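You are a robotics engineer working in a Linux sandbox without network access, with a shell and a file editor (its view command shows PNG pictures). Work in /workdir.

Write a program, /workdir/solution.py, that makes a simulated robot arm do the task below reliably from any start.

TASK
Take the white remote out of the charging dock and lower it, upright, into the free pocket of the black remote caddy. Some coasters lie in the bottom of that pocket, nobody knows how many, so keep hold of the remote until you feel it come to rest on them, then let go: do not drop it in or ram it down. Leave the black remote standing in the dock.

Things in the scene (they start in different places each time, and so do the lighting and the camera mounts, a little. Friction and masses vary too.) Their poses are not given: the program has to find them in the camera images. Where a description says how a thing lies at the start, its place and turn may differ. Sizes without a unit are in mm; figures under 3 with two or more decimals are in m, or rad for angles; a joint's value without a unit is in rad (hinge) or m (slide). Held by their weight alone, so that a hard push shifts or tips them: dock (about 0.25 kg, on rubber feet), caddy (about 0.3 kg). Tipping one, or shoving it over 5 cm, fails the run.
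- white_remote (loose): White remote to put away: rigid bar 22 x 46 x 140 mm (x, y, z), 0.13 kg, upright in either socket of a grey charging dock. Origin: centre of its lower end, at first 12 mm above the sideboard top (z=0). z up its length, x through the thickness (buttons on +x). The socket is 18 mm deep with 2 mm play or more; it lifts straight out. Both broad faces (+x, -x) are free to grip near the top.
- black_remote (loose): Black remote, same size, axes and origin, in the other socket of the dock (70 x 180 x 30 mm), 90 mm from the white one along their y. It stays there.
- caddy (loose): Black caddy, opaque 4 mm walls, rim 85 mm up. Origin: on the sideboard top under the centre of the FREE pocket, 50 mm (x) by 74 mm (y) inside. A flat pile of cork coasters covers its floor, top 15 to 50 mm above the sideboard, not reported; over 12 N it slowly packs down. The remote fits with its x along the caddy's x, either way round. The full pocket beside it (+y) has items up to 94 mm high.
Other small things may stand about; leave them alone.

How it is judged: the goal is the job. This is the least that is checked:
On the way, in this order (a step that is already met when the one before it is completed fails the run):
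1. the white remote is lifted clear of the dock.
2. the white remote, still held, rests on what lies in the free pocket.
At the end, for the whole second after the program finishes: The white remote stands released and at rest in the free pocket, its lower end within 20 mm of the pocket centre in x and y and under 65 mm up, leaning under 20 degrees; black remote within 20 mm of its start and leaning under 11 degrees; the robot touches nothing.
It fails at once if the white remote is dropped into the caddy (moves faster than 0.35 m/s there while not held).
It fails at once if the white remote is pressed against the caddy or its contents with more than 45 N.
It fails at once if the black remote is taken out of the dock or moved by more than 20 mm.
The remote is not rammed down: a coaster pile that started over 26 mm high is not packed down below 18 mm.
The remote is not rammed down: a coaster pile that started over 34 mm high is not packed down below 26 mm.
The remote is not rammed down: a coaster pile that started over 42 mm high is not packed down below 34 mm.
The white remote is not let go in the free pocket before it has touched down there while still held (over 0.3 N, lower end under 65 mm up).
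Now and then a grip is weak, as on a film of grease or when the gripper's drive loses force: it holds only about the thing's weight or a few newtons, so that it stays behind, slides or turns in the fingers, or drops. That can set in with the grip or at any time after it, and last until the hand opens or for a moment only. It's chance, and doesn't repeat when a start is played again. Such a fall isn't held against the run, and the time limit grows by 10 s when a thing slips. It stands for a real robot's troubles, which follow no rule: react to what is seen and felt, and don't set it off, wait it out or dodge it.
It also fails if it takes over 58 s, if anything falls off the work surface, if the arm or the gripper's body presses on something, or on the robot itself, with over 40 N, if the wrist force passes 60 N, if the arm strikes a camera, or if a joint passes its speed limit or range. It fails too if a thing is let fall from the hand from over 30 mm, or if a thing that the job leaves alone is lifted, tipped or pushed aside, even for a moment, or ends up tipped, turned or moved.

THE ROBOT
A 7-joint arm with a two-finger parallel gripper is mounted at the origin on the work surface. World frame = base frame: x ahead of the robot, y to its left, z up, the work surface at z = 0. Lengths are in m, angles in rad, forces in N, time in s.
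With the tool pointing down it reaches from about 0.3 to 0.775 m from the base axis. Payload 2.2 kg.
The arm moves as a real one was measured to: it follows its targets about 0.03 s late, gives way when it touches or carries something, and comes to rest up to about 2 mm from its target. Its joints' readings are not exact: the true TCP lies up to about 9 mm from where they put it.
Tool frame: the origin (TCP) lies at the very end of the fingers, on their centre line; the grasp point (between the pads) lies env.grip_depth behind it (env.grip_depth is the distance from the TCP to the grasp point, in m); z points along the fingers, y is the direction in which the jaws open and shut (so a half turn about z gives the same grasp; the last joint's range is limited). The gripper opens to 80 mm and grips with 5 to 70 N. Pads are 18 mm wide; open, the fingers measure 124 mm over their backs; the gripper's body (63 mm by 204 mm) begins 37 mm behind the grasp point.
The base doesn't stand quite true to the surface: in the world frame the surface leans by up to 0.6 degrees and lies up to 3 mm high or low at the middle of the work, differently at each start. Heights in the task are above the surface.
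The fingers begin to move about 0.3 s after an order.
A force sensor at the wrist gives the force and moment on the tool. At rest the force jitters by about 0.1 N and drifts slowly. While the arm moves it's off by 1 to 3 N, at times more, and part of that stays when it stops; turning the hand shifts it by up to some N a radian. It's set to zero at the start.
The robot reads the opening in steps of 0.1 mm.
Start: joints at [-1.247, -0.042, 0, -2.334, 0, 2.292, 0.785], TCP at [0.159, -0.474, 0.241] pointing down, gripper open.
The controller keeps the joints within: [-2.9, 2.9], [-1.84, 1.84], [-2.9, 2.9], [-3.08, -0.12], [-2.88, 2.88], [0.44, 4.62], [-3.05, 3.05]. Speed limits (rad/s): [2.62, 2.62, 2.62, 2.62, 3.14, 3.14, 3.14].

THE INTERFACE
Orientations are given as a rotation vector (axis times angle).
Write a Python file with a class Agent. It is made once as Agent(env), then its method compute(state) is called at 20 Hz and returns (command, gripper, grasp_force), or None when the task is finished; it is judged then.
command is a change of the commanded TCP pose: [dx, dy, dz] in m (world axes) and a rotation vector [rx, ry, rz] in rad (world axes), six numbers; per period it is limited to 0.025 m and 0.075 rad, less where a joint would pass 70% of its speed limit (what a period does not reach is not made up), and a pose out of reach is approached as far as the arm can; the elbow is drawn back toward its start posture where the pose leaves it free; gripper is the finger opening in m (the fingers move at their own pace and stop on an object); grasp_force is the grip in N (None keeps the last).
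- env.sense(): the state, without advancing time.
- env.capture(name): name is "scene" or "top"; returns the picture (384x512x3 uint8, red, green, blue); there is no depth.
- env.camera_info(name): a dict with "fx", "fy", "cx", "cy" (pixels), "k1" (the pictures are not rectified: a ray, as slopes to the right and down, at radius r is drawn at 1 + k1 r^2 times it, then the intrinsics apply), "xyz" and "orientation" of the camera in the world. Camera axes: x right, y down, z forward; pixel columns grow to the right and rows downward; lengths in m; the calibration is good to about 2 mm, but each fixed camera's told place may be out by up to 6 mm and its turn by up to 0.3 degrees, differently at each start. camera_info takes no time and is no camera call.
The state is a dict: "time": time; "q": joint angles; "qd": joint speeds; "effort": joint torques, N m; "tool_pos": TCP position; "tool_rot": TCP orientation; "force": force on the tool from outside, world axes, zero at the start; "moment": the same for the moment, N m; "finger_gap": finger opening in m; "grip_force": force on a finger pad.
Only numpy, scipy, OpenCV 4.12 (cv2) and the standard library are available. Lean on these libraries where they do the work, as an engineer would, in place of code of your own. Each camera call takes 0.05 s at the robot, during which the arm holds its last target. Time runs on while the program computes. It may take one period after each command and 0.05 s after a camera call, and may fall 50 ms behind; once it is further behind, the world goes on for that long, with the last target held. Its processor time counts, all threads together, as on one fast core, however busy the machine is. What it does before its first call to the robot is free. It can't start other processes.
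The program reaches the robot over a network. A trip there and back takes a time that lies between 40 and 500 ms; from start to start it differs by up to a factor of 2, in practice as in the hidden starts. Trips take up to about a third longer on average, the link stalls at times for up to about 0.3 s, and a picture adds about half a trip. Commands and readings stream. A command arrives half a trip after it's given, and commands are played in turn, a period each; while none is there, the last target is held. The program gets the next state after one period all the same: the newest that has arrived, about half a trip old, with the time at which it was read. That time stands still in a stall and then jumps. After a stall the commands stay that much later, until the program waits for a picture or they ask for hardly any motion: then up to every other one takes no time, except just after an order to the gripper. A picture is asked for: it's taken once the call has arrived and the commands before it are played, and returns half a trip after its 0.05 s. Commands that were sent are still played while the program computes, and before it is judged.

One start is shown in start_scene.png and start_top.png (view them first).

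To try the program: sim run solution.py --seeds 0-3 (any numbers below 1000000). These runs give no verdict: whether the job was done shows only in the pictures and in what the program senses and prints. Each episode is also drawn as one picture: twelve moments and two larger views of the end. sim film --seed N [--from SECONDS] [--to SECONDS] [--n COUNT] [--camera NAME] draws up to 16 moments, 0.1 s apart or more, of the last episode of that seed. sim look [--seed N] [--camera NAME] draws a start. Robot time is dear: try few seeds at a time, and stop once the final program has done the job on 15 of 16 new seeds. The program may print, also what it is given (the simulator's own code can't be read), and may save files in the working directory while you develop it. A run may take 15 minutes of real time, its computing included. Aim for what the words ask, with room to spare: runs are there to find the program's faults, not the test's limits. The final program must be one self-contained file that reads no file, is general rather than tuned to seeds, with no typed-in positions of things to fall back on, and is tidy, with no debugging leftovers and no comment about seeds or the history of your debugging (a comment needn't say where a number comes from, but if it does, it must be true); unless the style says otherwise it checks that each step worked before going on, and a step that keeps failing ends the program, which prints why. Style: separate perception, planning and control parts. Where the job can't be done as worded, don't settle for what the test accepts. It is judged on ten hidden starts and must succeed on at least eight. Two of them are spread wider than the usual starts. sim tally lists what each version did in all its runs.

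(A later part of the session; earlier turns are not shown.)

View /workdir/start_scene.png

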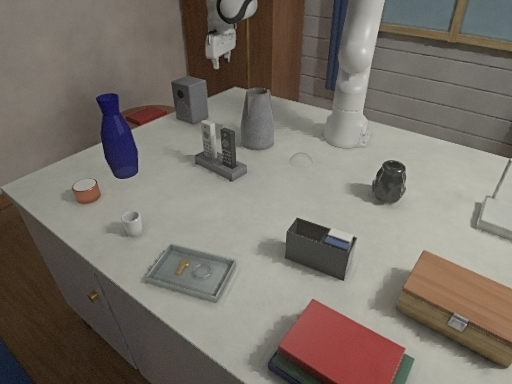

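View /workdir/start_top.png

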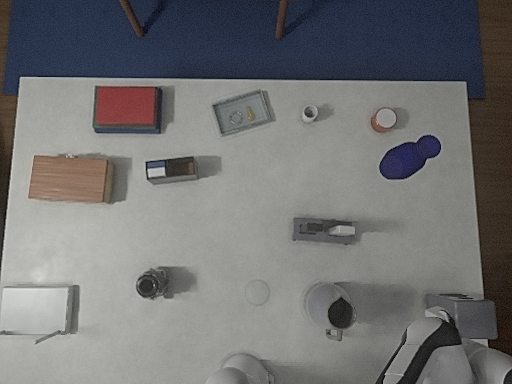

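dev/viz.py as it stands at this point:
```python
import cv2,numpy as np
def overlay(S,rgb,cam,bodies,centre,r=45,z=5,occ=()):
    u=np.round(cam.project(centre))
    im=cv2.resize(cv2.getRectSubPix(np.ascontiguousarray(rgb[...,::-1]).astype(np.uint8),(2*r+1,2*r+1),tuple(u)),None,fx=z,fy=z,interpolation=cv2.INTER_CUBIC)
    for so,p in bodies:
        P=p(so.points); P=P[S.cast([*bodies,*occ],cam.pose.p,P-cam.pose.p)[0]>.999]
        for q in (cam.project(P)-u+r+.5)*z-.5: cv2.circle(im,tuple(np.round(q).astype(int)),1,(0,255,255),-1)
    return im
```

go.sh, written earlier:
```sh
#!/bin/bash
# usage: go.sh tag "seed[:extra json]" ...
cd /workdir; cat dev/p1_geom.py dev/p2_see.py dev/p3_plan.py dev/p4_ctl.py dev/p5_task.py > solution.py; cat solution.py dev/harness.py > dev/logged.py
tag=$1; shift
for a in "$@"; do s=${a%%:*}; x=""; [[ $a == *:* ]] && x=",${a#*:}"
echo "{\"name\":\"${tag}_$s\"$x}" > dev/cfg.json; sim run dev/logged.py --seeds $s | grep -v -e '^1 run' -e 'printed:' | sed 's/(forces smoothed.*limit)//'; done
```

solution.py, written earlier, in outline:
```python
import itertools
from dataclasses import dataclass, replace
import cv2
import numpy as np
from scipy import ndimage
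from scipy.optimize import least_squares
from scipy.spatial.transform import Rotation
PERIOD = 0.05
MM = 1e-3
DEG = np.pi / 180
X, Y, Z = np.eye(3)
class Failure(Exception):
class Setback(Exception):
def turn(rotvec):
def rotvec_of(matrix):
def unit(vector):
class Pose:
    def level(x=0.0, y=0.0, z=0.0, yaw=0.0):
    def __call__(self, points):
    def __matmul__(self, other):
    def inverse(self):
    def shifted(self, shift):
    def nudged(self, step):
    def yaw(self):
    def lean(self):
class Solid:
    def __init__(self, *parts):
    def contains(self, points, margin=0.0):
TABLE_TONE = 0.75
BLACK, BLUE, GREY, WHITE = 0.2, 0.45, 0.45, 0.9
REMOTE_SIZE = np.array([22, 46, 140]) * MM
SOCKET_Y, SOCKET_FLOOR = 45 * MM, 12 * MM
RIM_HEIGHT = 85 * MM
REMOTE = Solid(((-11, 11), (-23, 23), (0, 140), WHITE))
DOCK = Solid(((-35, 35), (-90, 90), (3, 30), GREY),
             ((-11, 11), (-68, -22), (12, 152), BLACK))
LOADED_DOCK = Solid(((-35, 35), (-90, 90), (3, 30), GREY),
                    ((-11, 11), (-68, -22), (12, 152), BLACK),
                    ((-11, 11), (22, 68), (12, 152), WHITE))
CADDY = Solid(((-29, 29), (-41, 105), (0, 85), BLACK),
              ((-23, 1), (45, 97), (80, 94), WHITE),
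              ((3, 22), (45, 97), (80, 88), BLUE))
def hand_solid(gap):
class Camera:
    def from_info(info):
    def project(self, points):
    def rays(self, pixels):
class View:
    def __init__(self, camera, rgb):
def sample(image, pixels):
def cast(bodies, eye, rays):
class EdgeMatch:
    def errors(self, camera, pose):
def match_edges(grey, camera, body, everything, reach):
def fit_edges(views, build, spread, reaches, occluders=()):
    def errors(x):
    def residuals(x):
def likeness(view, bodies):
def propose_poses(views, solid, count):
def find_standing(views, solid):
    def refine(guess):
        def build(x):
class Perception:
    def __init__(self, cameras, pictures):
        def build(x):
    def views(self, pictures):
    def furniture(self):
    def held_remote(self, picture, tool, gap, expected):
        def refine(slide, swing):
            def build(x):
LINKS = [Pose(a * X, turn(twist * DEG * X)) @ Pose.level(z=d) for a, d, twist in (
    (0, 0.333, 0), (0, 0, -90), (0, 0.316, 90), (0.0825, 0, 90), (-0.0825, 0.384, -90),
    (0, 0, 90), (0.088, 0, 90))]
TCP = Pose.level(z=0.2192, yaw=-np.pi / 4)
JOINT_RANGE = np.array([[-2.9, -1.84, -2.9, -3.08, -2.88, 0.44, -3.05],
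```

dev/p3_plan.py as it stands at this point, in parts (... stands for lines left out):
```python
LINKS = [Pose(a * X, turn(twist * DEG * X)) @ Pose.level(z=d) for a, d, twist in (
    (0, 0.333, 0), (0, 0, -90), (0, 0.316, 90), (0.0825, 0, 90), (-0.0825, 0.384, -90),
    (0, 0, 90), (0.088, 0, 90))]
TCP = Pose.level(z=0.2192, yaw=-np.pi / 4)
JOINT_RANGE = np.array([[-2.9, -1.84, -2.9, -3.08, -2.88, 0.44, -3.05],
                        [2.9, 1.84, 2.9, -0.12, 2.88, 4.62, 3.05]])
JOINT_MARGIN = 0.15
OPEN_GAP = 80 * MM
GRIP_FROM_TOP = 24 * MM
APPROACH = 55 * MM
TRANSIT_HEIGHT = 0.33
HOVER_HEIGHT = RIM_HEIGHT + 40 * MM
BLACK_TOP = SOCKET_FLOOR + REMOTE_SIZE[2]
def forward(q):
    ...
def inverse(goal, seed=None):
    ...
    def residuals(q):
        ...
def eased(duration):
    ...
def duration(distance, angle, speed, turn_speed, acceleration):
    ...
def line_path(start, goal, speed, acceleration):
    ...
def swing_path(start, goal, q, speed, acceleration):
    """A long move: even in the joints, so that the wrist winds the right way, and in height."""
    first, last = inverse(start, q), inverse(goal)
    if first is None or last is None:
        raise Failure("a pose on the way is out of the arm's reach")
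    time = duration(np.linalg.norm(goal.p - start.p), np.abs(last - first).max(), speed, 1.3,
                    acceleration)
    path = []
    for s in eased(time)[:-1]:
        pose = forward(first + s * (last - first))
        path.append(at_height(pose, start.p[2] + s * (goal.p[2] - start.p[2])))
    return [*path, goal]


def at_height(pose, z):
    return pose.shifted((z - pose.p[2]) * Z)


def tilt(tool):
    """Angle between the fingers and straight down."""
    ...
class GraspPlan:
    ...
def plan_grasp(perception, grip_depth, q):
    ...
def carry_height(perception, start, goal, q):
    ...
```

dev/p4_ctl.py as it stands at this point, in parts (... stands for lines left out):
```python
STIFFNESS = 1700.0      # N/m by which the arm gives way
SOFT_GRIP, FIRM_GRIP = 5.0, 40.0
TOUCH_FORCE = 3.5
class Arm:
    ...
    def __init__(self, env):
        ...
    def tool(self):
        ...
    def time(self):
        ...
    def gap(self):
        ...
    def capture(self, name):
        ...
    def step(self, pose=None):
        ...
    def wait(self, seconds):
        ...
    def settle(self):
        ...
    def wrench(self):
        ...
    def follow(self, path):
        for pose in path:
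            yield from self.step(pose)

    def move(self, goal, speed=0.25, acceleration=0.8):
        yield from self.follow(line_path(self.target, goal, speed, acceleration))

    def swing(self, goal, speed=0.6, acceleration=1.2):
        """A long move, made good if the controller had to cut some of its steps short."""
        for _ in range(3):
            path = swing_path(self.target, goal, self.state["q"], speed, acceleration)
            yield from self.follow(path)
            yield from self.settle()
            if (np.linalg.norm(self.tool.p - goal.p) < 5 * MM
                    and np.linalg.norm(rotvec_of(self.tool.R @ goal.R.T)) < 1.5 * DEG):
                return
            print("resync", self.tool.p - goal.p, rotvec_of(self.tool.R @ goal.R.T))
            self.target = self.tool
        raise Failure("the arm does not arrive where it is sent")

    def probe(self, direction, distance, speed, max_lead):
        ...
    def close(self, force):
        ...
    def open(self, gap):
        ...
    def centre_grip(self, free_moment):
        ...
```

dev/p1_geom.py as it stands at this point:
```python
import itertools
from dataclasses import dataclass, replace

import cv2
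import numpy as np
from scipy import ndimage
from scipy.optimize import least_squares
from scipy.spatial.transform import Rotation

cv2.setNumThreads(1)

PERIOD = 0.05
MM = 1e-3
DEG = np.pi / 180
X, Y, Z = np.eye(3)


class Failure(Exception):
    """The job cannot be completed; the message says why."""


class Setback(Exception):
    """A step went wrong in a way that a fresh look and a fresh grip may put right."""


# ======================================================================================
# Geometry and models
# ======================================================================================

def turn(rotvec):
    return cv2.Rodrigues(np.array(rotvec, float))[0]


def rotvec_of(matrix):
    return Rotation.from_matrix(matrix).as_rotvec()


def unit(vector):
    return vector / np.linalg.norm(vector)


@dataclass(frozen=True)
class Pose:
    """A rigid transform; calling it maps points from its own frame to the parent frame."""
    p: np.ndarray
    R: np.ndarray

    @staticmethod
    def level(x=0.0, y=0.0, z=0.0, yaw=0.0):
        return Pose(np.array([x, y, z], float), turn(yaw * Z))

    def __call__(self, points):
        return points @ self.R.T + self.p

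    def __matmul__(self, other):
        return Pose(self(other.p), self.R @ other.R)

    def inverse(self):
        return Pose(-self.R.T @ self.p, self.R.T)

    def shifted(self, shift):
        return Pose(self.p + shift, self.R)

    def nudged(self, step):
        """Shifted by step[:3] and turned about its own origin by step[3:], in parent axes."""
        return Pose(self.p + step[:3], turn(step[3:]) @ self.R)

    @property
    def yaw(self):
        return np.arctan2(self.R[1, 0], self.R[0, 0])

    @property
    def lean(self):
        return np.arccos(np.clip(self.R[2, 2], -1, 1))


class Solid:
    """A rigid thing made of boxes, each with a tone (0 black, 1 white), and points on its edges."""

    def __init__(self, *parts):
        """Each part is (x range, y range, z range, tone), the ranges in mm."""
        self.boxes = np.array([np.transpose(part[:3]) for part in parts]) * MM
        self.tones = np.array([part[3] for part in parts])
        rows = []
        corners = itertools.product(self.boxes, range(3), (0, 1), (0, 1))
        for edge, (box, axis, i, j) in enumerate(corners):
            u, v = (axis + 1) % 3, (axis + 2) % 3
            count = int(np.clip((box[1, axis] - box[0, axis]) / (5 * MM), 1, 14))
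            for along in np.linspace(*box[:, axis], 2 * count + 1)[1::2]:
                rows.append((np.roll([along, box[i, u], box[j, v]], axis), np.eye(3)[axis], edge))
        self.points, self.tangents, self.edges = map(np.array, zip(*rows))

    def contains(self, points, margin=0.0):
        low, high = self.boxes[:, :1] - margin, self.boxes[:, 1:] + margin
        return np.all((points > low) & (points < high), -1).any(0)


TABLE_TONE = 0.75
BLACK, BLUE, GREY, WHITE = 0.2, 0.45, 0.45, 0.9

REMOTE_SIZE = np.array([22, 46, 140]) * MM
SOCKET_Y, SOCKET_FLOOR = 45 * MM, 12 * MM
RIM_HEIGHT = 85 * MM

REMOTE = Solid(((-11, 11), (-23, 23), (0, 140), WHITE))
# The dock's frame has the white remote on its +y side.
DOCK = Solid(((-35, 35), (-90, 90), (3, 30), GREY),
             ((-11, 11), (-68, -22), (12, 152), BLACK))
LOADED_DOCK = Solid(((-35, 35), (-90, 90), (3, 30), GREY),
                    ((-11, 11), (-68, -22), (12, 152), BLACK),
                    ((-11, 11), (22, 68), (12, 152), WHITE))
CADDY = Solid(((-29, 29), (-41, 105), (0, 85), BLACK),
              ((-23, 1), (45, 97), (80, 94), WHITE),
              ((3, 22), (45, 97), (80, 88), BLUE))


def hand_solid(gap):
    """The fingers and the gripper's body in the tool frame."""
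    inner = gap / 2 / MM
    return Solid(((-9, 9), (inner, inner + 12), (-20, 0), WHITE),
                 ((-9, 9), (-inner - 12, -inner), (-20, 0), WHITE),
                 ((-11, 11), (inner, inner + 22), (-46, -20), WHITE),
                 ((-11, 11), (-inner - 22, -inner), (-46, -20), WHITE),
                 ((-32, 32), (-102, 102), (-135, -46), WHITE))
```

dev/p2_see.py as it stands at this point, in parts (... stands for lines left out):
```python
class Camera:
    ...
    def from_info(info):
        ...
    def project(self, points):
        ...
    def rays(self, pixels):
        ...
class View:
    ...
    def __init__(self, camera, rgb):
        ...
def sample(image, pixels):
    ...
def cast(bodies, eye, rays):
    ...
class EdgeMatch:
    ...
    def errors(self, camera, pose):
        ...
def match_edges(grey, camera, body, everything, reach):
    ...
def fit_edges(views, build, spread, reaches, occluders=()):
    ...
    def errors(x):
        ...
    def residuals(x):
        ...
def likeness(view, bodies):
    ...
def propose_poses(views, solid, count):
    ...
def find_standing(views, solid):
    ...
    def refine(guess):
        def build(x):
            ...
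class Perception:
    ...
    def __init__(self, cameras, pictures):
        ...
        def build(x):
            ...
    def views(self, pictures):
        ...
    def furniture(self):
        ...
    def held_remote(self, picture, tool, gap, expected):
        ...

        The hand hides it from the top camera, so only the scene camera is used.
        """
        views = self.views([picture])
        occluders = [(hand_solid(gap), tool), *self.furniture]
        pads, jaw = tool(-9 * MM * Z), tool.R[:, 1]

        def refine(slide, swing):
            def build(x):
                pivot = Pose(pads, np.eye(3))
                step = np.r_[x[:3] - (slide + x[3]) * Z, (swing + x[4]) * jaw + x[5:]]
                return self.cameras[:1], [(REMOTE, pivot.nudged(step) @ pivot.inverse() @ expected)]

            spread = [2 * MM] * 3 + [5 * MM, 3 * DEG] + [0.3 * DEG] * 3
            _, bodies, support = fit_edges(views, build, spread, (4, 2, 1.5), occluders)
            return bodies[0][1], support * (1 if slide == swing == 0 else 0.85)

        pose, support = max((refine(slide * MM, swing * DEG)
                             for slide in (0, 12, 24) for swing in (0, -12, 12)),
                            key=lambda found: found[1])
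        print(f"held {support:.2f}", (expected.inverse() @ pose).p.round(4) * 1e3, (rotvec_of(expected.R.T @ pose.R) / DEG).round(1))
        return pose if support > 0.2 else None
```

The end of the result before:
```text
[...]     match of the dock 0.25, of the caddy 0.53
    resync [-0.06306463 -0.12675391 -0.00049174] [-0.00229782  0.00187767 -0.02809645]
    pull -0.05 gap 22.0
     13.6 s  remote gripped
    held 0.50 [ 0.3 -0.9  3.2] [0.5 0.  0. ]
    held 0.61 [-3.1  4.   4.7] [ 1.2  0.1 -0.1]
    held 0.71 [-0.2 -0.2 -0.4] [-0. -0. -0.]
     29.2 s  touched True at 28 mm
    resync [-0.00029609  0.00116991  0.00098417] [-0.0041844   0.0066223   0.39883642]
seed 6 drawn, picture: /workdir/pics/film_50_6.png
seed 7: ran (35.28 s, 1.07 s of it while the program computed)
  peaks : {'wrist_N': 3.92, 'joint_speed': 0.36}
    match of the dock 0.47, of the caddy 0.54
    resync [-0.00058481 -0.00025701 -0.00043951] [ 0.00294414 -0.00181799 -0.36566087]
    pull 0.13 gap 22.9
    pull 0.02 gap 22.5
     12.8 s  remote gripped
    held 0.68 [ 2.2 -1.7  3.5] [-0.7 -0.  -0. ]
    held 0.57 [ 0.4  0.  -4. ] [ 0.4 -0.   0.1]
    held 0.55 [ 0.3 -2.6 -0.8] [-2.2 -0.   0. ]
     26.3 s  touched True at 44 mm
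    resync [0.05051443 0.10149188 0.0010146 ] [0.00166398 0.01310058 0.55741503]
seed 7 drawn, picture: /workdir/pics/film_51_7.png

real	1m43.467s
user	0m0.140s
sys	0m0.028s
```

```bash
cd /workdir; cat > dev/t9.py <<'E'
import sys,pickle,time; sys.path.insert(0,'dev'); sys.path.insert(0,'.')
import solution as S
from solution import *
from viz import *
rows=[]
for name in sys.argv[1:]:
    d=pickle.load(open(f'data/run_{name}.pkl','rb')); P=d['pics']
    per=Perception([Camera.from_info(d['info'][n]) for n in CAMERAS],[P[0][1],P[1][1]])
    T=lambda st:Pose(st['tool_pos'],turn(st['tool_rot']))
    st=[l[0] for l in d['log'] if l[4]]; G=T(st[6]).inverse()@per.remote
    row=[]
    for n,im,st in P[2:5]:
        p=per.held_remote(im,T(st),st['finger_gap'],T(st)@G) or T(st)@G
        row.append(overlay(S,im,per.cameras[0],[(REMOTE,p)],p(Z*.05),r=36,z=6,occ=[(hand_solid(.022),T(st))]))
    for k in (0,1): row.append(overlay(S,P[k-2][1],per.cameras[k],per.furniture,per.caddy(Z*.1),r=36,z=6))
    rows.append(np.hstack(row))
cv2.imwrite('pics/z.png',np.vstack(rows))
E
python3 dev/t9.py a_3 a_4 a_5 a_7
```

View /workdir/pics/z.png

```text
match of the dock 0.38, of the caddy 0.48
held 0.47 [ 1.6 -1.7  4.2] [-0.1 -0.  -0. ]
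held 0.60 [-0.4  6.1 -0.4] [ 2.4  0.  -0.1]
held 0.63 [-0.8  8.1 -1.8] [ 3.3  0.1 -0.1]
match of the dock 0.40, of the caddy 0.58
held 0.64 [ 0.3 -1.3  3. ] [-0.2  0.1 -0.1]
held 0.57 [-2.3  3.8  6.2] [ 1.9  0.2 -0.1]
held 0.65 [-2.5  2.8  5.4] [ 1.5  0.2 -0.1]
match of the dock 0.44, of the caddy 0.53
held 0.68 [ 1.6 -0.6  3.9] [ 0.2  0.  -0. ]
held 0.43 [-1.7  4.1 -1.4] [ 1.2  0.  -0. ]
held 0.53 [-2.   4.1 -2.1] [ 1.   0.  -0.1]
match of the dock 0.47, of the caddy 0.54
held 0.68 [ 2.2 -1.3  3.6] [-0.4 -0.  -0. ]
held 0.57 [ 0.9 -1.2  0.6] [-0.  -0.   0.1]
held 0.55 [ 0.5 -4.1  0.6] [-2.6 -0.   0. ]
```

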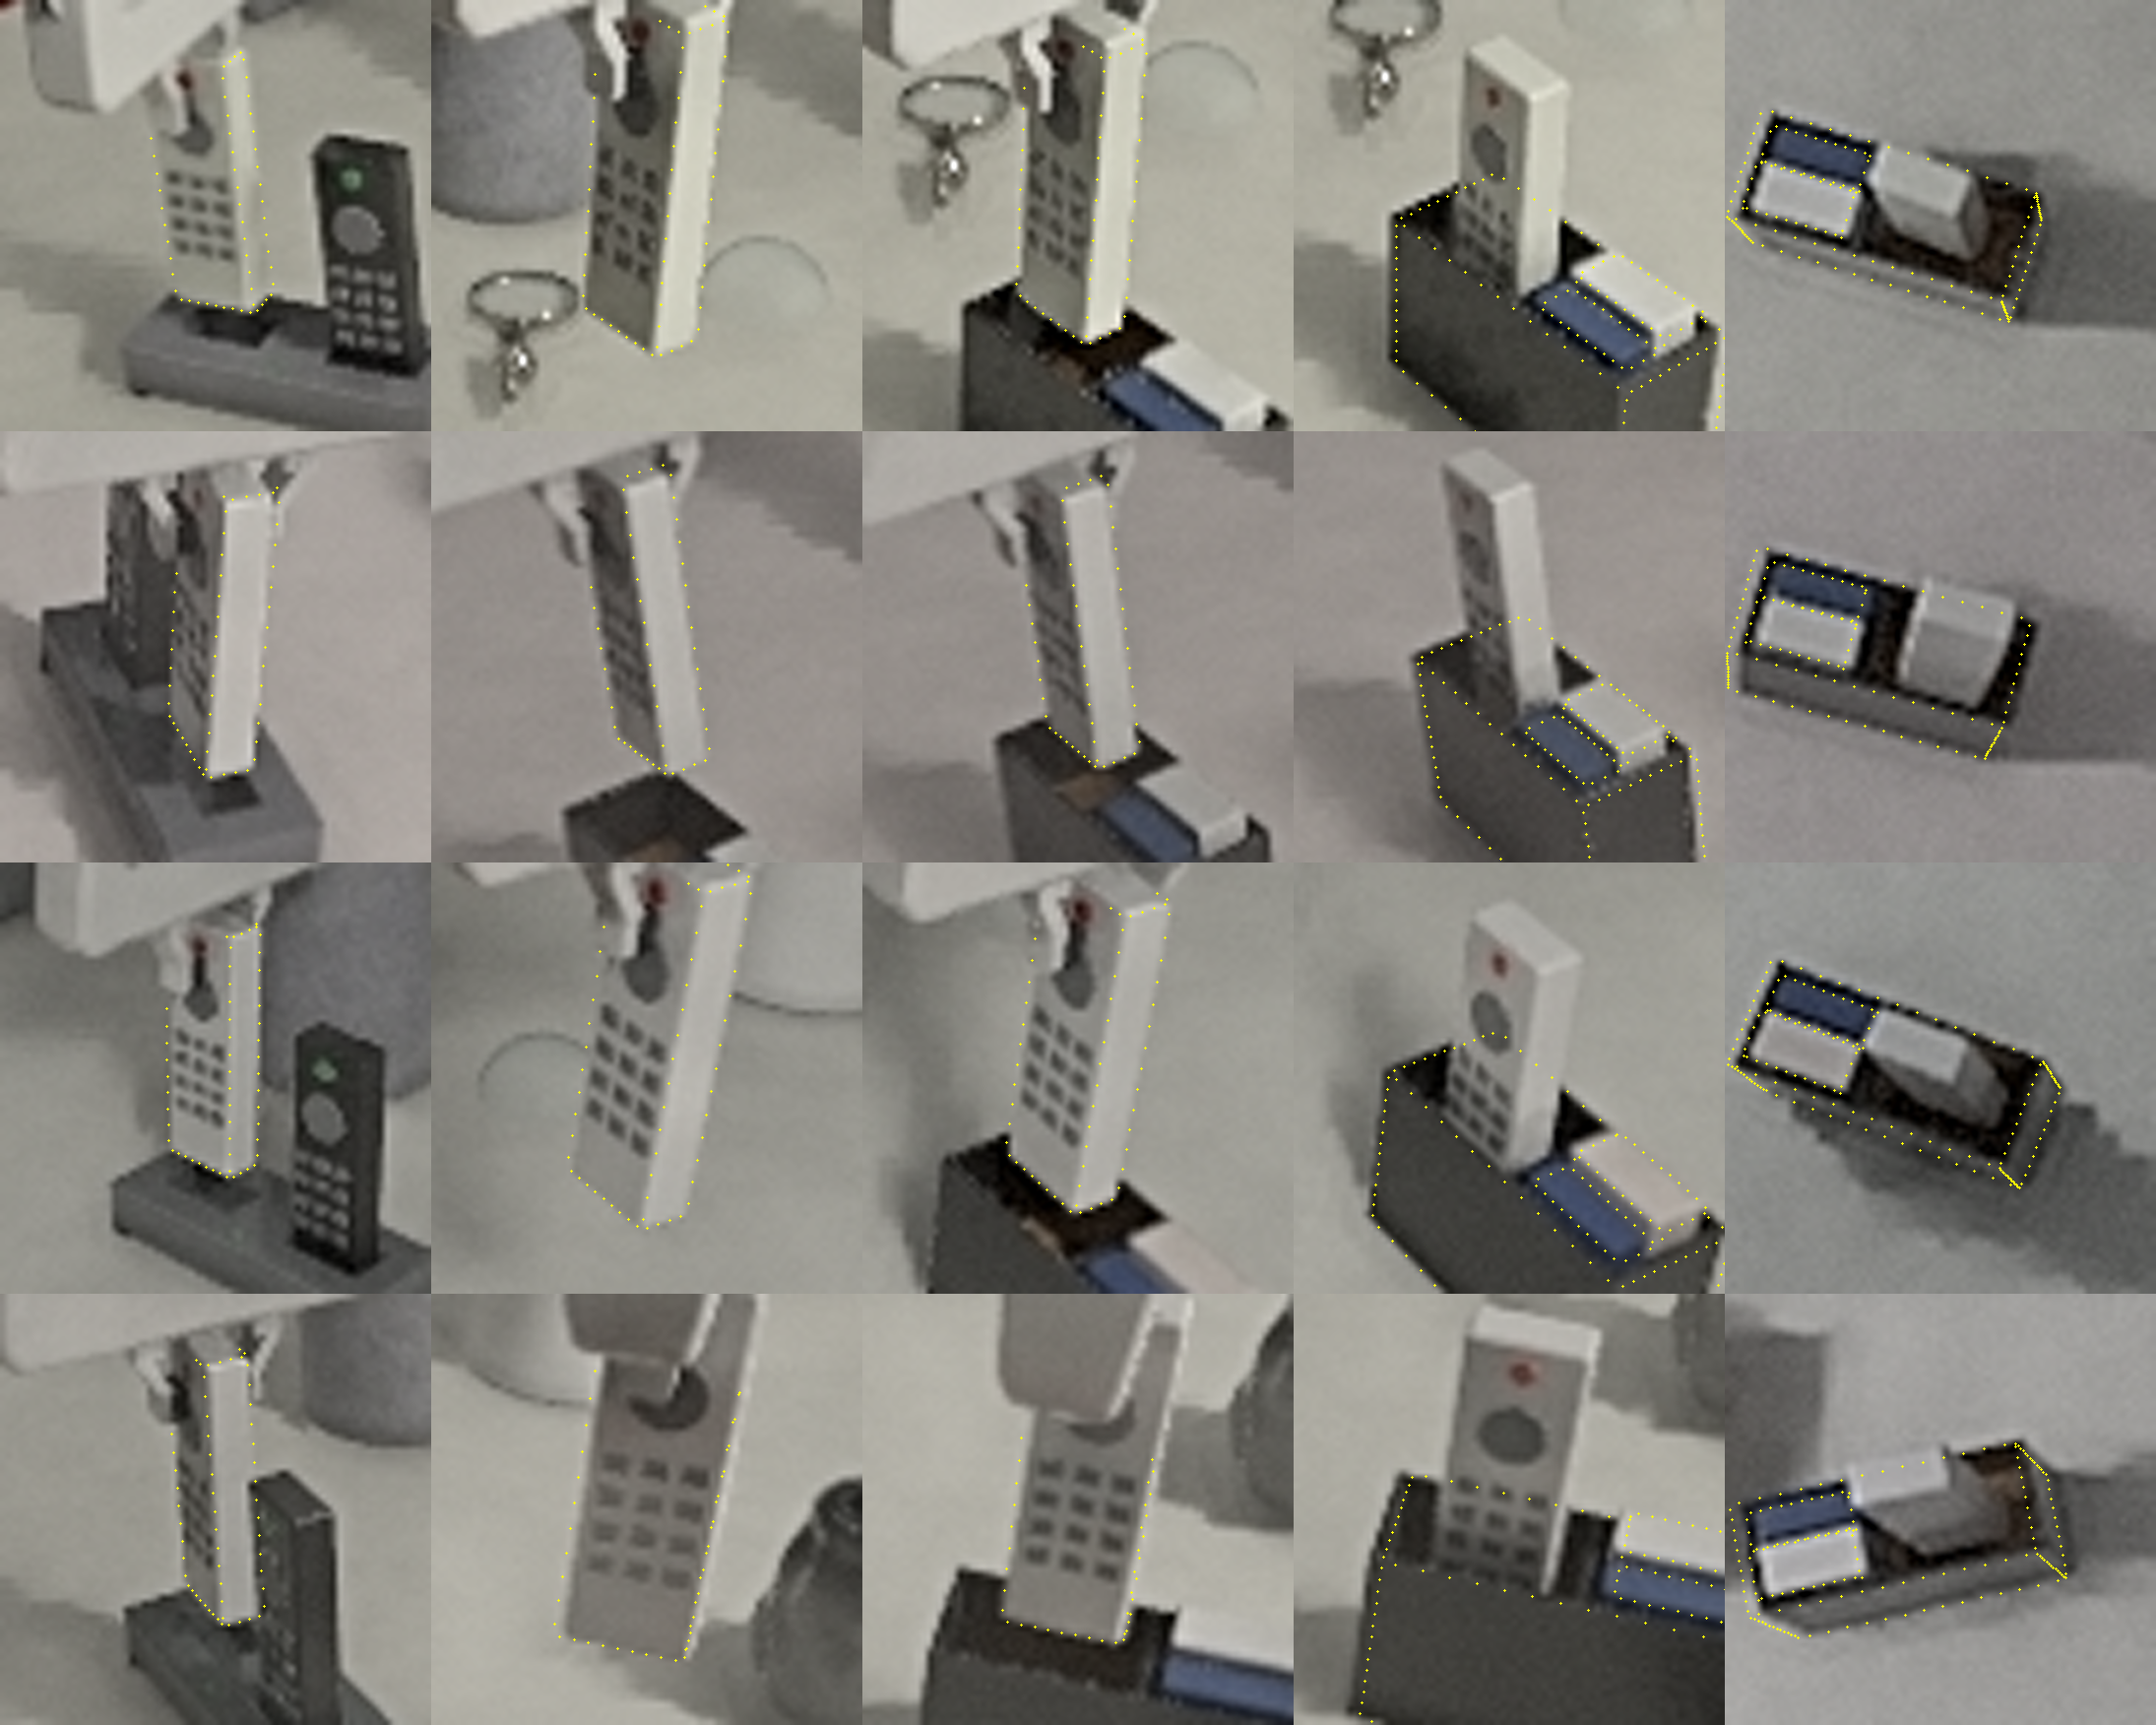

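```bash
cd /workdir; python3 - <<'E'
p='dev/p3_plan.py'; s=open(p).read()
a=s.index("    time = duration(np.linalg.norm(goal.p - start.p), np.abs"); b=s.index("def at_height")
s=s[:a]+'''
    def pose_at(s):
        pose = forward(first + s * (last - first))
        return at_height(pose, start.p[2] + s * (goal.p[2] - start.p[2]))

    legs = list(itertools.pairwise(map(pose_at, np.linspace(0, 1, 9))))
    distance = len(legs) * max(np.linalg.norm(b.p - a.p) for a, b in legs)
    angle = len(legs) * max(np.linalg.norm(rotvec_of(b.R @ a.R.T)) for a, b in legs)
    time = duration(distance, max(angle, np.abs(last - first).max()), speed, 1.4, acceleration)
    return [*map(pose_at, eased(time)[:-1]), goal]


'''+s[b:]
s=s.replace("    if first is None or last is None:\n        raise Failure(\"a pose on the way is out of the arm's reach\")\n\n\n","    if first is None or last is None:\n        raise Failure(\"a pose on the way is out of the arm's reach\")\n\n")
open(p,'w').write(s)
p='dev/p4_ctl.py'; s=open(p).read()
s=s.replace("speed=0.6, acceleration=1.2","speed=0.47, acceleration=1.2"); open(p,'w').write(s)
p='dev/p1_geom.py'; s=open(p).read()
s=s.replace("REMOTE = Solid(((-11, 11), (-23, 23), (0, 140), WHITE))","# The remote's rounded edges make it look a little smaller than it is.\nREMOTE = Solid(((-10.5, 10.5), (-22.3, 22.3), (1.5, 139.3), WHITE))"); open(p,'w').write(s)
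p='dev/p2_see.py'; s=open(p).read()
s=s.replace('''            spread = [2 * MM] * 3 + [5 * MM, 3 * DEG] + [0.3 * DEG] * 3
            _, bodies, support = fit_edges(views, build, spread, (4, 2, 1.5), occluders)
            return bodies[0][1], support * (1 if slide == swing == 0 else 0.85)

        pose, support = max((refine(slide * MM, swing * DEG)
                             for slide in (0, 12, 24) for swing in (0, -12, 12)),
                            key=lambda found: found[1])
''','''            spread = [2 * MM] * 3 + [6 * MM * loose, 4 * DEG * loose] + [0.3 * DEG] * 3
            _, bodies, support = fit_edges(views, build, spread, (4, 2, 1.5), occluders)
            return bodies[0][1], support * (0.85 if loose else 1)

        slips = itertools.product((0, 12 * MM, 24 * MM), (0, -12 * DEG, 12 * DEG))
        pose, support = max([refine(0, 0, False), *(refine(*slip, True) for slip in slips)],
                            key=lambda found: found[1])
''').replace("def refine(slide, swing):","def refine(slide, swing, loose):"); open(p,'w').write(s)
E
dev/go.sh b '20:"drop":0.9' '21:"drop":1.8' '22:"drop":2.6' '23:"drop":3.2' '24:"drop":3.6' '25:"drop":4.0' '26:"drop":4.4' '27:"drop":5.0' '28:"drop":6.5' '29:"drop":3.5' '30:"drop":3.9' '31:"drop":2.3' | grep -v -e pull -e match
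cat > dev/ends.py <<'E'
import sys,pickle,cv2,numpy as np
T=[]
for name in sys.argv[1:]:
    P=pickle.load(open(f'data/run_{name}.pkl','rb'))['pics']
    im=np.hstack([P[-2][1][100:320,130:450],P[-1][1][90:310,90:410]])[...,::-1].copy(); cv2.putText(im,name,(3,14),0,.5,(0,255,255)); T.append(im)
while len(T)%3: T.append(T[0]*0)
cv2.imwrite('pics/z.png',np.vstack([np.hstack(T[i:i+3]) for i in range(0,len(T),3)]))
E
python3 dev/ends.py b_{20..31}
```

View /workdir/pics/z.png

```text
seed 20: ran (36.97 s, 1.13 s of it while the program computed)
  peaks : {'wrist_N': 6.7, 'joint_speed': 0.42}
     10.6 s  remote gripped
    held 0.45 [ -0.    1.7 -20.2] [ 0.6 -0.  -0. ]
    held 0.49 [  2.6  -0.3 -17.3] [ 2.9 -0.1  0.1]
    held 0.54 [ 0.6 -0.3  0.2] [-0.1 -0.   0. ]
     29.1 s  touched True at 12 mm
seed 20 drawn, picture: /workdir/pics/film_52_20.png
seed 21: ran (21.48 s, 0.9 s of it while the program computed)
  peaks : {'wrist_N': 2.77, 'joint_speed': 0.22}
     12.1 s  remote gripped
    held 0.56 [-0.1  1.   0.5] [-0.  -0.1 -0. ]
     14.4 s  the remote slipped out of the fingers
seed 21 drawn, picture: /workdir/pics/film_53_21.png
seed 22: ran (20.79 s, 0.86 s of it while the program computed)
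  peaks : {'wrist_N': 4.36, 'joint_speed': 0.28}
     11.5 s  remote gripped
    held 0.59 [-2.8  1.6  1.6] [-0.1 -0.   0. ]
     14.5 s  the remote slipped out of the fingers
seed 22 drawn, picture: /workdir/pics/film_54_22.png
seed 23: ran (23.77 s, 0.92 s of it while the program computed)
  peaks : {'wrist_N': 6.02, 'joint_speed': 0.26}
     13.2 s  remote gripped
    held 0.55 [-0.6 -0.1  0.5] [0.1 0.  0. ]
     17.0 s  the remote slipped out of the fingers
seed 23 drawn, picture: /workdir/pics/film_55_23.png
seed 24: ran (22.83 s, 0.91 s of it while the program computed)
  peaks : {'wrist_N': 3.51, 'joint_speed': 0.29}
     11.5 s  remote gripped
    held 0.54 [ 3.8 -1.7  0.9] [0. 0. 0.]
     15.5 s  the remote slipped out of the fingers
seed 24 drawn, picture: /workdir/pics/film_56_24.png
seed 25: ran (24.17 s, 0.89 s of it while the program computed)
  peaks : {'wrist_N': 2.29, 'joint_speed': 0.35}
     12.4 s  remote gripped
    held 0.61 [0.8 0.5 0.6] [-0.  -0.1 -0.1]
     16.8 s  the remote slipped out of the fingers
seed 25 drawn, picture: /workdir/pics/film_57_25.png
seed 26: ran (24.72 s, 0.87 s of it while the program computed)
  peaks : {'wrist_N': 3.15, 'joint_speed': 0.31}
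     13.2 s  remote gripped
    held 0.50 [-0.8  0.9  1.3] [ 0.1  0.  -0. ]
     18.1 s  the remote slipped out of the fingers
seed 26 drawn, picture: /workdir/pics/film_58_26.png
seed 27: ran (20.2 s, 0.89 s of it while the program computed)
  peaks : {'wrist_N': 2.43, 'joint_speed': 0.28}
     12.1 s  remote gripped
    held 0.48 [ 1.9 -0.5  1.2] [-0.1 -0.1 -0. ]
     13.7 s  the remote slipped out of the fingers
seed 27 drawn, picture: /workdir/pics/film_59_27.png
seed 28: ran (26.75 s, 1.1 s of it while the program computed)
  peaks : {'wrist_N': 3.12, 'joint_speed': 0.31}
     12.2 s  remote gripped
    held 0.63 [ 2.1 -0.6  1.1] [ 0.1  0.  -0. ]
    held 0.69 [ 2.  -2.9  0.8] [-0.1 -0.1 -0. ]
    held 0.71 [ 0.2 -0.3 -0.5] [-0.1 -0.  -0. ]
     19.2 s  the remote slipped out of the fingers
seed 28 drawn, picture: /workdir/pics/film_60_28.png
seed 29: ran (23.27 s, 0.85 s of it while the program computed)
  peaks : {'wrist_N': 5.68, 'joint_speed': 0.3}
     12.6 s  remote gripped
    held 0.60 [-0.1 -0.3 -0.2] [ 0.2  0.1 -0. ]
     16.6 s  the remote slipped out of the fingers
seed 29 drawn, picture: /workdir/pics/film_61_29.png
seed 30: ran (22.92 s, 0.88 s of it while the program computed)
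  peaks : {'wrist_N': 5.71, 'joint_speed': 0.37}
     12.3 s  remote gripped
    held 0.69 [ 1.7 -0.6  1.8] [-0.  -0.1  0. ]
     16.7 s  the remote slipped out of the fingers
seed 30 drawn, picture: /workdir/pics/film_62_30.png
seed 31: ran (19.62 s, 0.91 s of it while the program computed)
  peaks : {'wrist_N': 4.74, 'joint_speed': 0.27}
     10.6 s  remote gripped
    held 0.64 [-1.7  0.8  1.1] [-0. -0. -0.]
     13.4 s  the remote slipped out of the fingers
seed 31 drawn, picture: /workdir/pics/film_63_31.png
```

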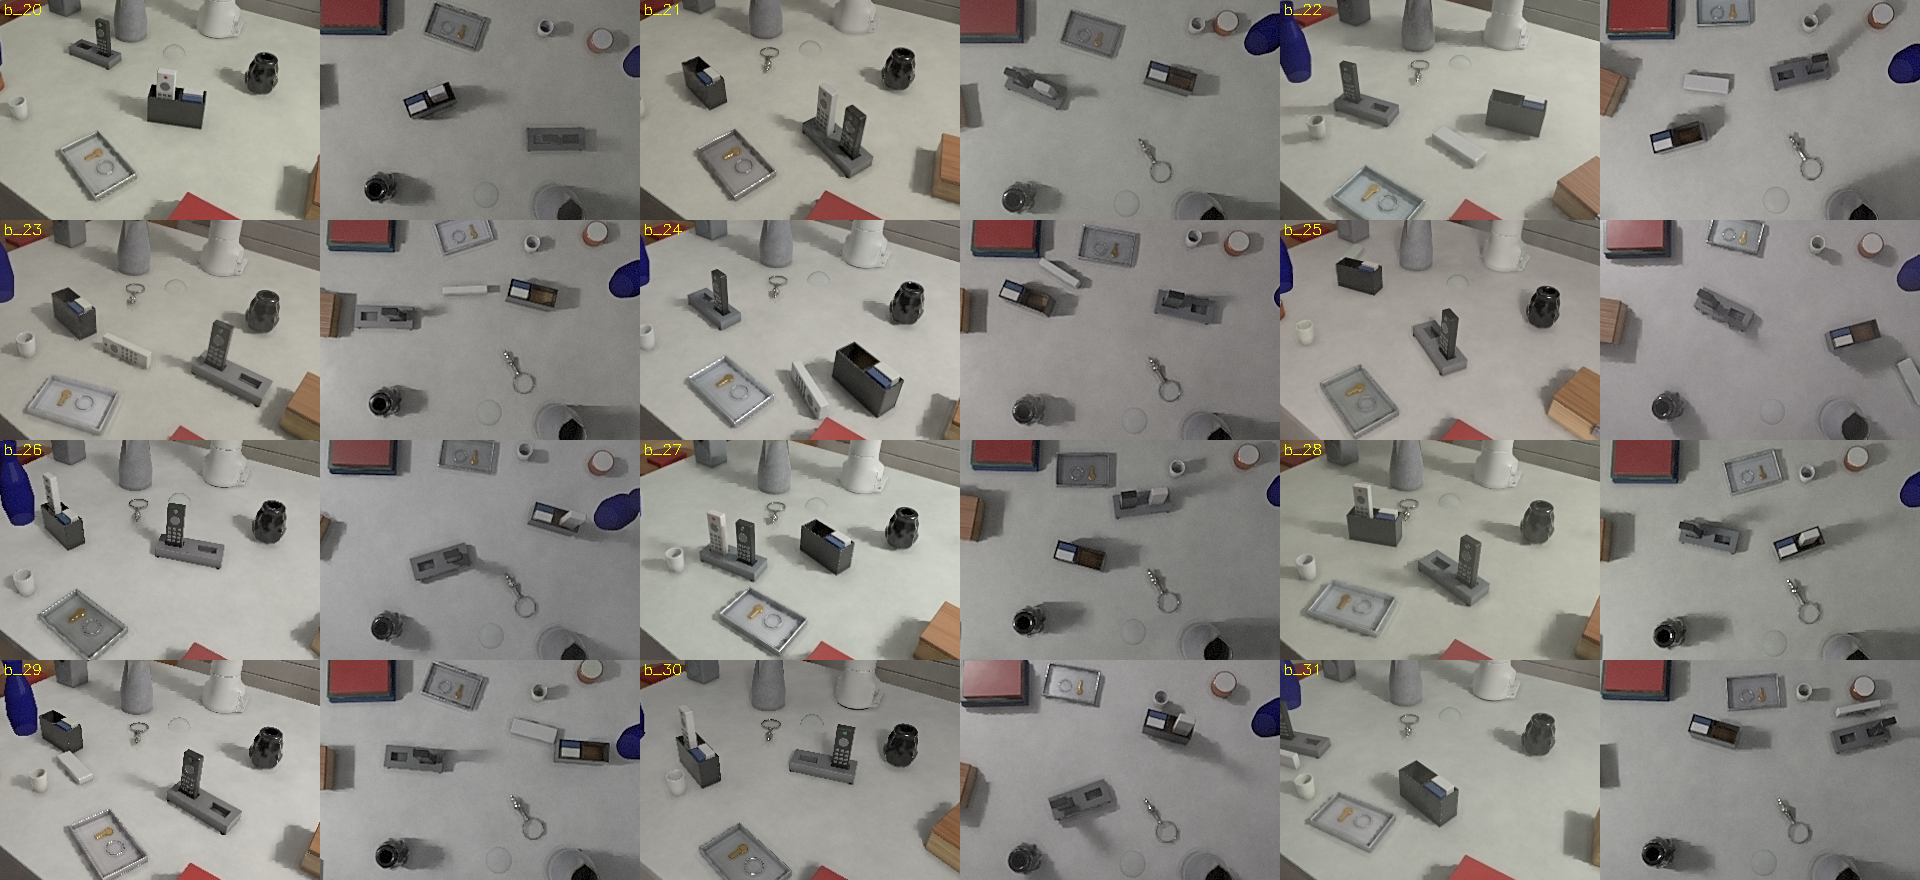

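```bash
cd /workdir; cat > dev/lg.py <<'E'
import sys,pickle,numpy as np
np.set_printoptions(precision=2,suppress=True,linewidth=200)
d=pickle.load(open(f'data/run_{sys.argv[1]}.pkl','rb')); a,b=map(float,sys.argv[2:4]); k=int(sys.argv[4]) if len(sys.argv)>4 else 1
for st,tp,g,f,h in d['log'][::k]:
    if a<=st['time']<=b: print('%.2f'%st['time'],(st['tool_pos']*1e3).round(1),'lead',((tp-st['tool_pos'])*1e3).round(1),st['force'],st['moment'],'%.1f %.1f'%(st['finger_gap']*1e3,st['grip_force']),h)
E
python3 dev/lg.py b_27 11.6 13.8; python3 dev/lg.py b_20 11 16 3;  python3 dev/t9.py b_20 b_28
```

View /workdir/pics/z.png

```text
11.61 [ 662.1 -109.8  117. ] lead [ 0.3  0.7 -0.3] [-0.57 -0.24  0.45] [-0.    0.06  0.  ] 21.9 5.0 True
11.66 [ 662.1 -109.8  117. ] lead [ 0.3  0.7 -0.3] [-0.62 -0.29  0.31] [0.01 0.05 0.01] 21.9 5.0 True
11.71 [ 662.1 -109.8  117. ] lead [ 0.3  0.7 -0.3] [-0.63 -0.25  0.42] [0.   0.07 0.01] 21.9 7.3 True
11.76 [ 662.1 -109.8  117. ] lead [ 0.3  0.7 -0.3] [-0.52 -0.26  0.48] [0.   0.06 0.01] 21.9 7.3 True
11.80 [ 662.1 -109.8  117. ] lead [ 0.3  0.7 -0.3] [-0.56 -0.33  0.4 ] [0.   0.07 0.01] 21.9 7.3 True
11.84 [ 662.1 -109.8  117. ] lead [ 0.3  0.6 -0.3] [-0.6  -0.22  0.43] [0.   0.06 0.  ] 21.9 7.3 True
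11.92 [ 662.1 -109.8  117. ] lead [ 0.3  0.7 -0.3] [-0.54 -0.35  0.4 ] [0.01 0.06 0.01] 21.9 7.3 True
11.96 [ 662.1 -109.8  117. ] lead [ 0.3  0.7 -0.3] [-0.61 -0.26  0.45] [0.01 0.06 0.  ] 21.9 7.3 True
12.00 [ 662.1 -109.8  117. ] lead [ 0.3  0.7 -0.3] [-0.6  -0.12  0.39] [-0.    0.07  0.  ] 21.9 7.3 True
12.06 [ 662.1 -109.8  117. ] lead [ 0.3  0.7 -0.3] [-0.54 -0.28  0.3 ] [0.   0.07 0.01] 21.9 7.3 True
12.11 [ 662.1 -109.8  117. ] lead [0.3 0.6 0.2] [-0.53 -0.22  0.38] [0.01 0.06 0.  ] 21.9 7.3 True
12.16 [ 662.1 -109.8  117. ] lead [0.3 0.7 1.5] [-0.55 -0.32  0.55] [ 0.    0.07 -0.  ] 21.9 7.3 True
12.21 [ 662.1 -109.8  117. ] lead [0.3 0.7 3.6] [-0.56 -0.35  0.37] [0.   0.07 0.01] 21.9 7.3 True
12.25 [ 662.2 -109.8  117.1] lead [0.3 0.7 6.3] [-0.7  -0.36 -0.14] [0.01 0.08 0.01] 21.9 7.3 True
12.30 [ 662.3 -109.8  117.2] lead [0.2 0.7 9.5] [-0.85 -0.23 -0.85] [0.01 0.11 0.01] 21.9 7.3 True
12.36 [ 662.6 -109.9  118.1] lead [-0.1  0.8 12.3] [-0.47 -0.27 -1.54] [-0.01  0.1  -0.01] 21.9 7.3 True
12.40 [ 662.8 -110.   119.7] lead [-0.4  0.9 14.6] [-0.37 -0.44 -1.59] [-0.01  0.09 -0.  ] 21.9 7.3 True
12.46 [ 663.1 -110.1  123.6] lead [-0.6  1.  14.6] [-0.2   0.04 -1.45] [-0.02  0.07  0.  ] 21.9 7.3 True
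12.51 [ 663.1 -110.1  128.1] lead [-0.7  1.  13.8] [-0.26 -0.3  -0.82] [-0.02  0.07  0.  ] 21.9 7.3 True
12.56 [ 663.  -110.1  133. ] lead [-0.6  1.  12.2] [-0.28 -0.1  -0.28] [-0.02  0.07  0.01] 21.9 7.3 True
12.61 [ 662.9 -110.   137.7] lead [-0.4  0.9 10.3] [-0.36 -0.45 -0.63] [-0.01  0.06  0.01] 21.9 7.3 True
12.66 [ 662.8 -110.   141.7] lead [-0.4  0.8  8.3] [-0.26 -0.57 -0.75] [-0.    0.04 -0.  ] 21.9 7.3 True
12.71 [ 662.7 -109.9  144.8] lead [-0.3  0.8  6.5] [-0.39 -0.03 -0.46] [0.01 0.03 0.  ] 21.9 7.3 True
12.76 [ 662.7 -109.9  147.2] lead [-0.3  0.8  4.6] [-0.08  0.21 -0.59] [-0.    0.02 -0.  ] 21.9 7.3 True
12.81 [ 662.8 -109.9  149. ] lead [-0.3  0.8  2.8] [-0.62 -0.29 -0.26] [-0.01  0.02 -0.  ] 21.9 7.3 True
12.86 [ 662.8 -109.9  150.4] lead [-0.3  0.8  1.3] [-0.37 -0.48  0.01] [-0.02  0.02 -0.  ] 21.9 7.3 True
12.91 [ 662.7 -109.9  151.3] lead [-0.3  0.8  0.5] [-0.29 -0.31 -0.12] [-0.01  0.02  0.  ] 21.9 7.3 True
12.96 [ 662.7 -109.9  151.5] lead [-0.3  0.8  1. ] [-0.35 -0.38  0.58] [-0.02  0.02 -0.01] 21.9 7.3 True
13.28 [ 662.7 -110.   151.5] lead [-0.3  0.8  3.1] [-0.23 -0.27  0.11] [-0.01  0.02 -0.  ] 21.9 7.3 True
13.28 [ 662.7 -110.   151.5] lead [-0.3  0.8  6.6] [-0.23 -0.27  0.11] [-0.01  0.02 -0.  ] 21.9 7.3 True
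13.28 [ 662.7 -110.   151.5] lead [-0.3  0.8 11.4] [-0.23 -0.27  0.11] [-0.01  0.02 -0.  ] 21.9 7.3 True
13.43 [ 662.7 -110.   151.5] lead [-0.3  0.8 17.3] [-0.3  -0.34 -0.19] [-0.01  0.02  0.01] 21.9 7.3 True
13.48 [ 662.8 -110.   151.7] lead [-0.3  0.8 24.2] [-0.23 -0.48 -1.1 ] [-0.    0.02  0.  ] 21.9 7.3 True
13.53 [ 662.9 -110.   152.4] lead [-0.4  0.9 31.4] [-0.23 -0.42 -1.79] [-0.    0.03 -0.  ] 21.9 7.3 True
13.58 [ 663.2 -110.1  155.5] lead [-0.7  0.9 37.1] [-0.37 -0.66 -2.44] [-0.    0.01 -0.  ] 21.8 7.3 True
13.63 [ 663.4 -110.1  160.6] lead [-1.   1.  41.3] [ 0.03  0.16 -1.31] [-0.01 -0.01 -0.  ] 17.2 0.0 True
13.68 [ 663.6 -110.2  166.6] lead [-1.2  1.1 36.3] [ 0.52  0.32 -0.74] [-0.   -0.01 -0.  ] 8.9 0.0 False
13.73 [ 663.7 -110.2  176.6] lead [-1.3  1.  29. ] [-0.12 -0.26  0.15] [-0.01 -0.01 -0.  ] 2.5 0.0 False
13.78 [ 663.5 -110.1  184.3] lead [-1.1  1.  25.7] [-0.1  -0.3  -0.35] [-0.01  0.   -0.  ] 1.1 0.0 False
11.08 [ 418.3 -309.7  128.9] lead [-0.6  1.1 23.1] [ 1.46 -0.02 -2.65] [-0.   -0.03 -0.01] 22.3 38.3 True
11.23 [ 418.  -309.4  142.7] lead [-0.2  0.8 13.2] [ 1.48  0.53 -1.22] [-0.01 -0.03 -0.03] 22.3 38.3 True
11.38 [ 417.8 -309.2  152.1] lead [-0.1  0.6  3.7] [ 1.9  -0.36 -0.94] [-0.   -0.03 -0.02] 22.3 38.3 True
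11.54 [ 417.7 -309.2  155.3] lead [0.  0.6 1.2] [ 1.87  0.04 -1.46] [-0.   -0.04 -0.02] 22.3 38.3 True
12.08 [ 417.9 -309.4  155.6] lead [-0.1  0.8 11.1] [ 1.68  0.23 -1.48] [ 0.02 -0.03 -0.02] 21.0 39.9 True
12.23 [ 418.2 -309.6  163. ] lead [-0.4  1.  24.3] [ 1.66  0.14 -3.48] [-0.01 -0.04 -0.02] 21.0 39.9 True
12.39 [ 418.4 -309.8  188. ] lead [-0.6  1.2 26.6] [ 1.63  0.3  -2.1 ] [-0.02 -0.04 -0.02] 21.0 39.9 True
12.53 [ 418.1 -309.6  213. ] lead [-0.4  1.  30.6] [ 1.33 -0.04 -3.03] [-0.01 -0.04 -0.01] 21.0 39.9 True
12.68 [ 418.1 -309.7  243.5] lead [-0.4  1.1 25.6] [ 1.68 -0.67 -1.99] [-0.03 -0.05 -0.02] 21.0 39.9 True
12.83 [ 417.9 -309.5  267.9] lead [-0.2  0.9 18.7] [ 2.   -0.11 -2.44] [-0.02 -0.03 -0.02] 21.0 39.9 True
12.99 [ 417.9 -309.5  287.1] lead [-0.1  0.9  5.7] [ 1.72  0.16 -0.41] [-0.02 -0.02 -0.02] 21.0 39.9 True
13.13 [ 417.7 -309.4  292.7] lead [3.6 5.  0.1] [ 1.39  0.11 -1.13] [-0.04 -0.04 -0.02] 21.0 39.9 True
13.28 [ 419.8 -306.4  291.9] lead [12.  14.6  0.8] [ 1.09 -0.88 -1.68] [-0.13  0.07 -0.02] 21.0 39.9 True
13.44 [ 430.8 -292.1  291.8] lead [17.  21.4  0.9] [ 0.98 -1.7  -1.75] [-0.1   0.04 -0.02] 21.0 39.9 True
13.58 [ 446.8 -271.7  291.8] lead [20.7 30.2  1. ] [ 1.37 -0.58 -1.36] [-0.1   0.03 -0.02] 21.0 39.9 True
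13.74 [ 467.8 -240.8  291.5] lead [20.5 36.   1.3] [ 0.86 -1.3  -1.58] [-0.11  0.   -0.02] 21.0 39.9 True
13.89 [ 489.  -203.2  291.6] lead [19.1 41.2  1.2] [ 1.46 -0.85 -2.46] [-0.1  -0.02 -0.01] 21.0 39.9 True
14.04 [ 508.8 -159.7  291.5] lead [15.9 44.6  1.2] [ 2.17 -0.59 -2.7 ] [-0.09 -0.03 -0.01] 21.0 39.9 True
14.18 [ 523.6 -117.6  291.5] lead [13.2 50.6  1.2] [-0.09 -0.33 -1.76] [-0.06 -0.03 -0.01] 21.0 39.9 True
14.33 [536.6 -66.3 291.6] lead [ 7.6 45.5  1.2] [ 1.49  0.63 -1.36] [-0.02 -0.05 -0.02] 21.0 39.9 True
14.48 [543.8 -19.9 291.6] lead [ 3.6 40.6  1.1] [ 1.08  1.06 -0.26] [-0.01 -0.05 -0.  ] 21.0 39.9 True
14.63 [546.8  21.2 291.6] lead [ 0.8 33.5  1.1] [ 0.19  3.08 -1.56] [ 0.39 -0.07  0.03] 21.0 40.0 True
14.79 [547.1  49.2 291.7] lead [-0.6 29.9  1. ] [ 0.36 -1.61 -2.15] [-0.15 -0.02 -0.  ] 21.0 39.9 True
14.93 [546.   77.3 291.6] lead [-0.7 15.4  1.2] [-0.45  1.18 -2.31] [ 0.14 -0.01  0.01] 21.0 39.9 True
15.09 [544.5  92.8 291.8] lead [0.6 2.5 0.9] [-0.54  0.39 -1.84] [0.07 0.   0.01] 21.0 39.9 True
15.23 [544.4  95.6 291.7] lead [ 0.6 -0.2  1. ] [-0.31  0.1  -1.43] [ 0.03 -0.    0.01] 21.0 39.9 True
15.38 [544.7  94.3 291.6] lead [0.4 1.1 1.1] [-0.14 -0.32 -1.37] [-0.05 -0.01 -0.  ] 21.0 39.9 True
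15.53 [544.7  94.8 291.6] lead [0.4 0.6 1.1] [-0.37  0.17 -1.47] [-0.01 -0.01 -0.  ] 21.0 39.9 True
15.69 [544.7  94.5 291.6] lead [0.3 0.9 1.2] [-0.16 -0.02 -1.34] [-0.02  0.    0.  ] 21.0 39.9 True
15.83 [544.8  94.5 291.6] lead [0.3 0.9 1.2] [-0.22  0.16 -1.37] [-0.01 -0.   -0.  ] 21.0 39.9 True
15.98 [544.8  94.5 291.5] lead [0.3 0.9 1.2] [-0.15 -0.06 -1.3 ] [-0.01 -0.    0.  ] 21.0 39.9 True
match of the dock 0.42, of the caddy 0.58
held 0.46 [ -0.    2.7 -20.3] [ 1.1  0.  -0. ]
held 0.48 [  1.    1.9 -35.9] [ 3.8 -0.   0.1]
held 0.44 [ -0.   -1.  -34.6] [1.6 0.  0. ]
match of the dock 0.32, of the caddy 0.53
held 0.63 [ 2.1 -0.5  1.2] [ 0.1  0.  -0. ]
held 0.69 [ 3.3 -3.8  2.2] [-0.1 -0.1 -0. ]
held 0.71 [ 3.5 -3.8  1.8] [-0.1 -0.1 -0. ]
```

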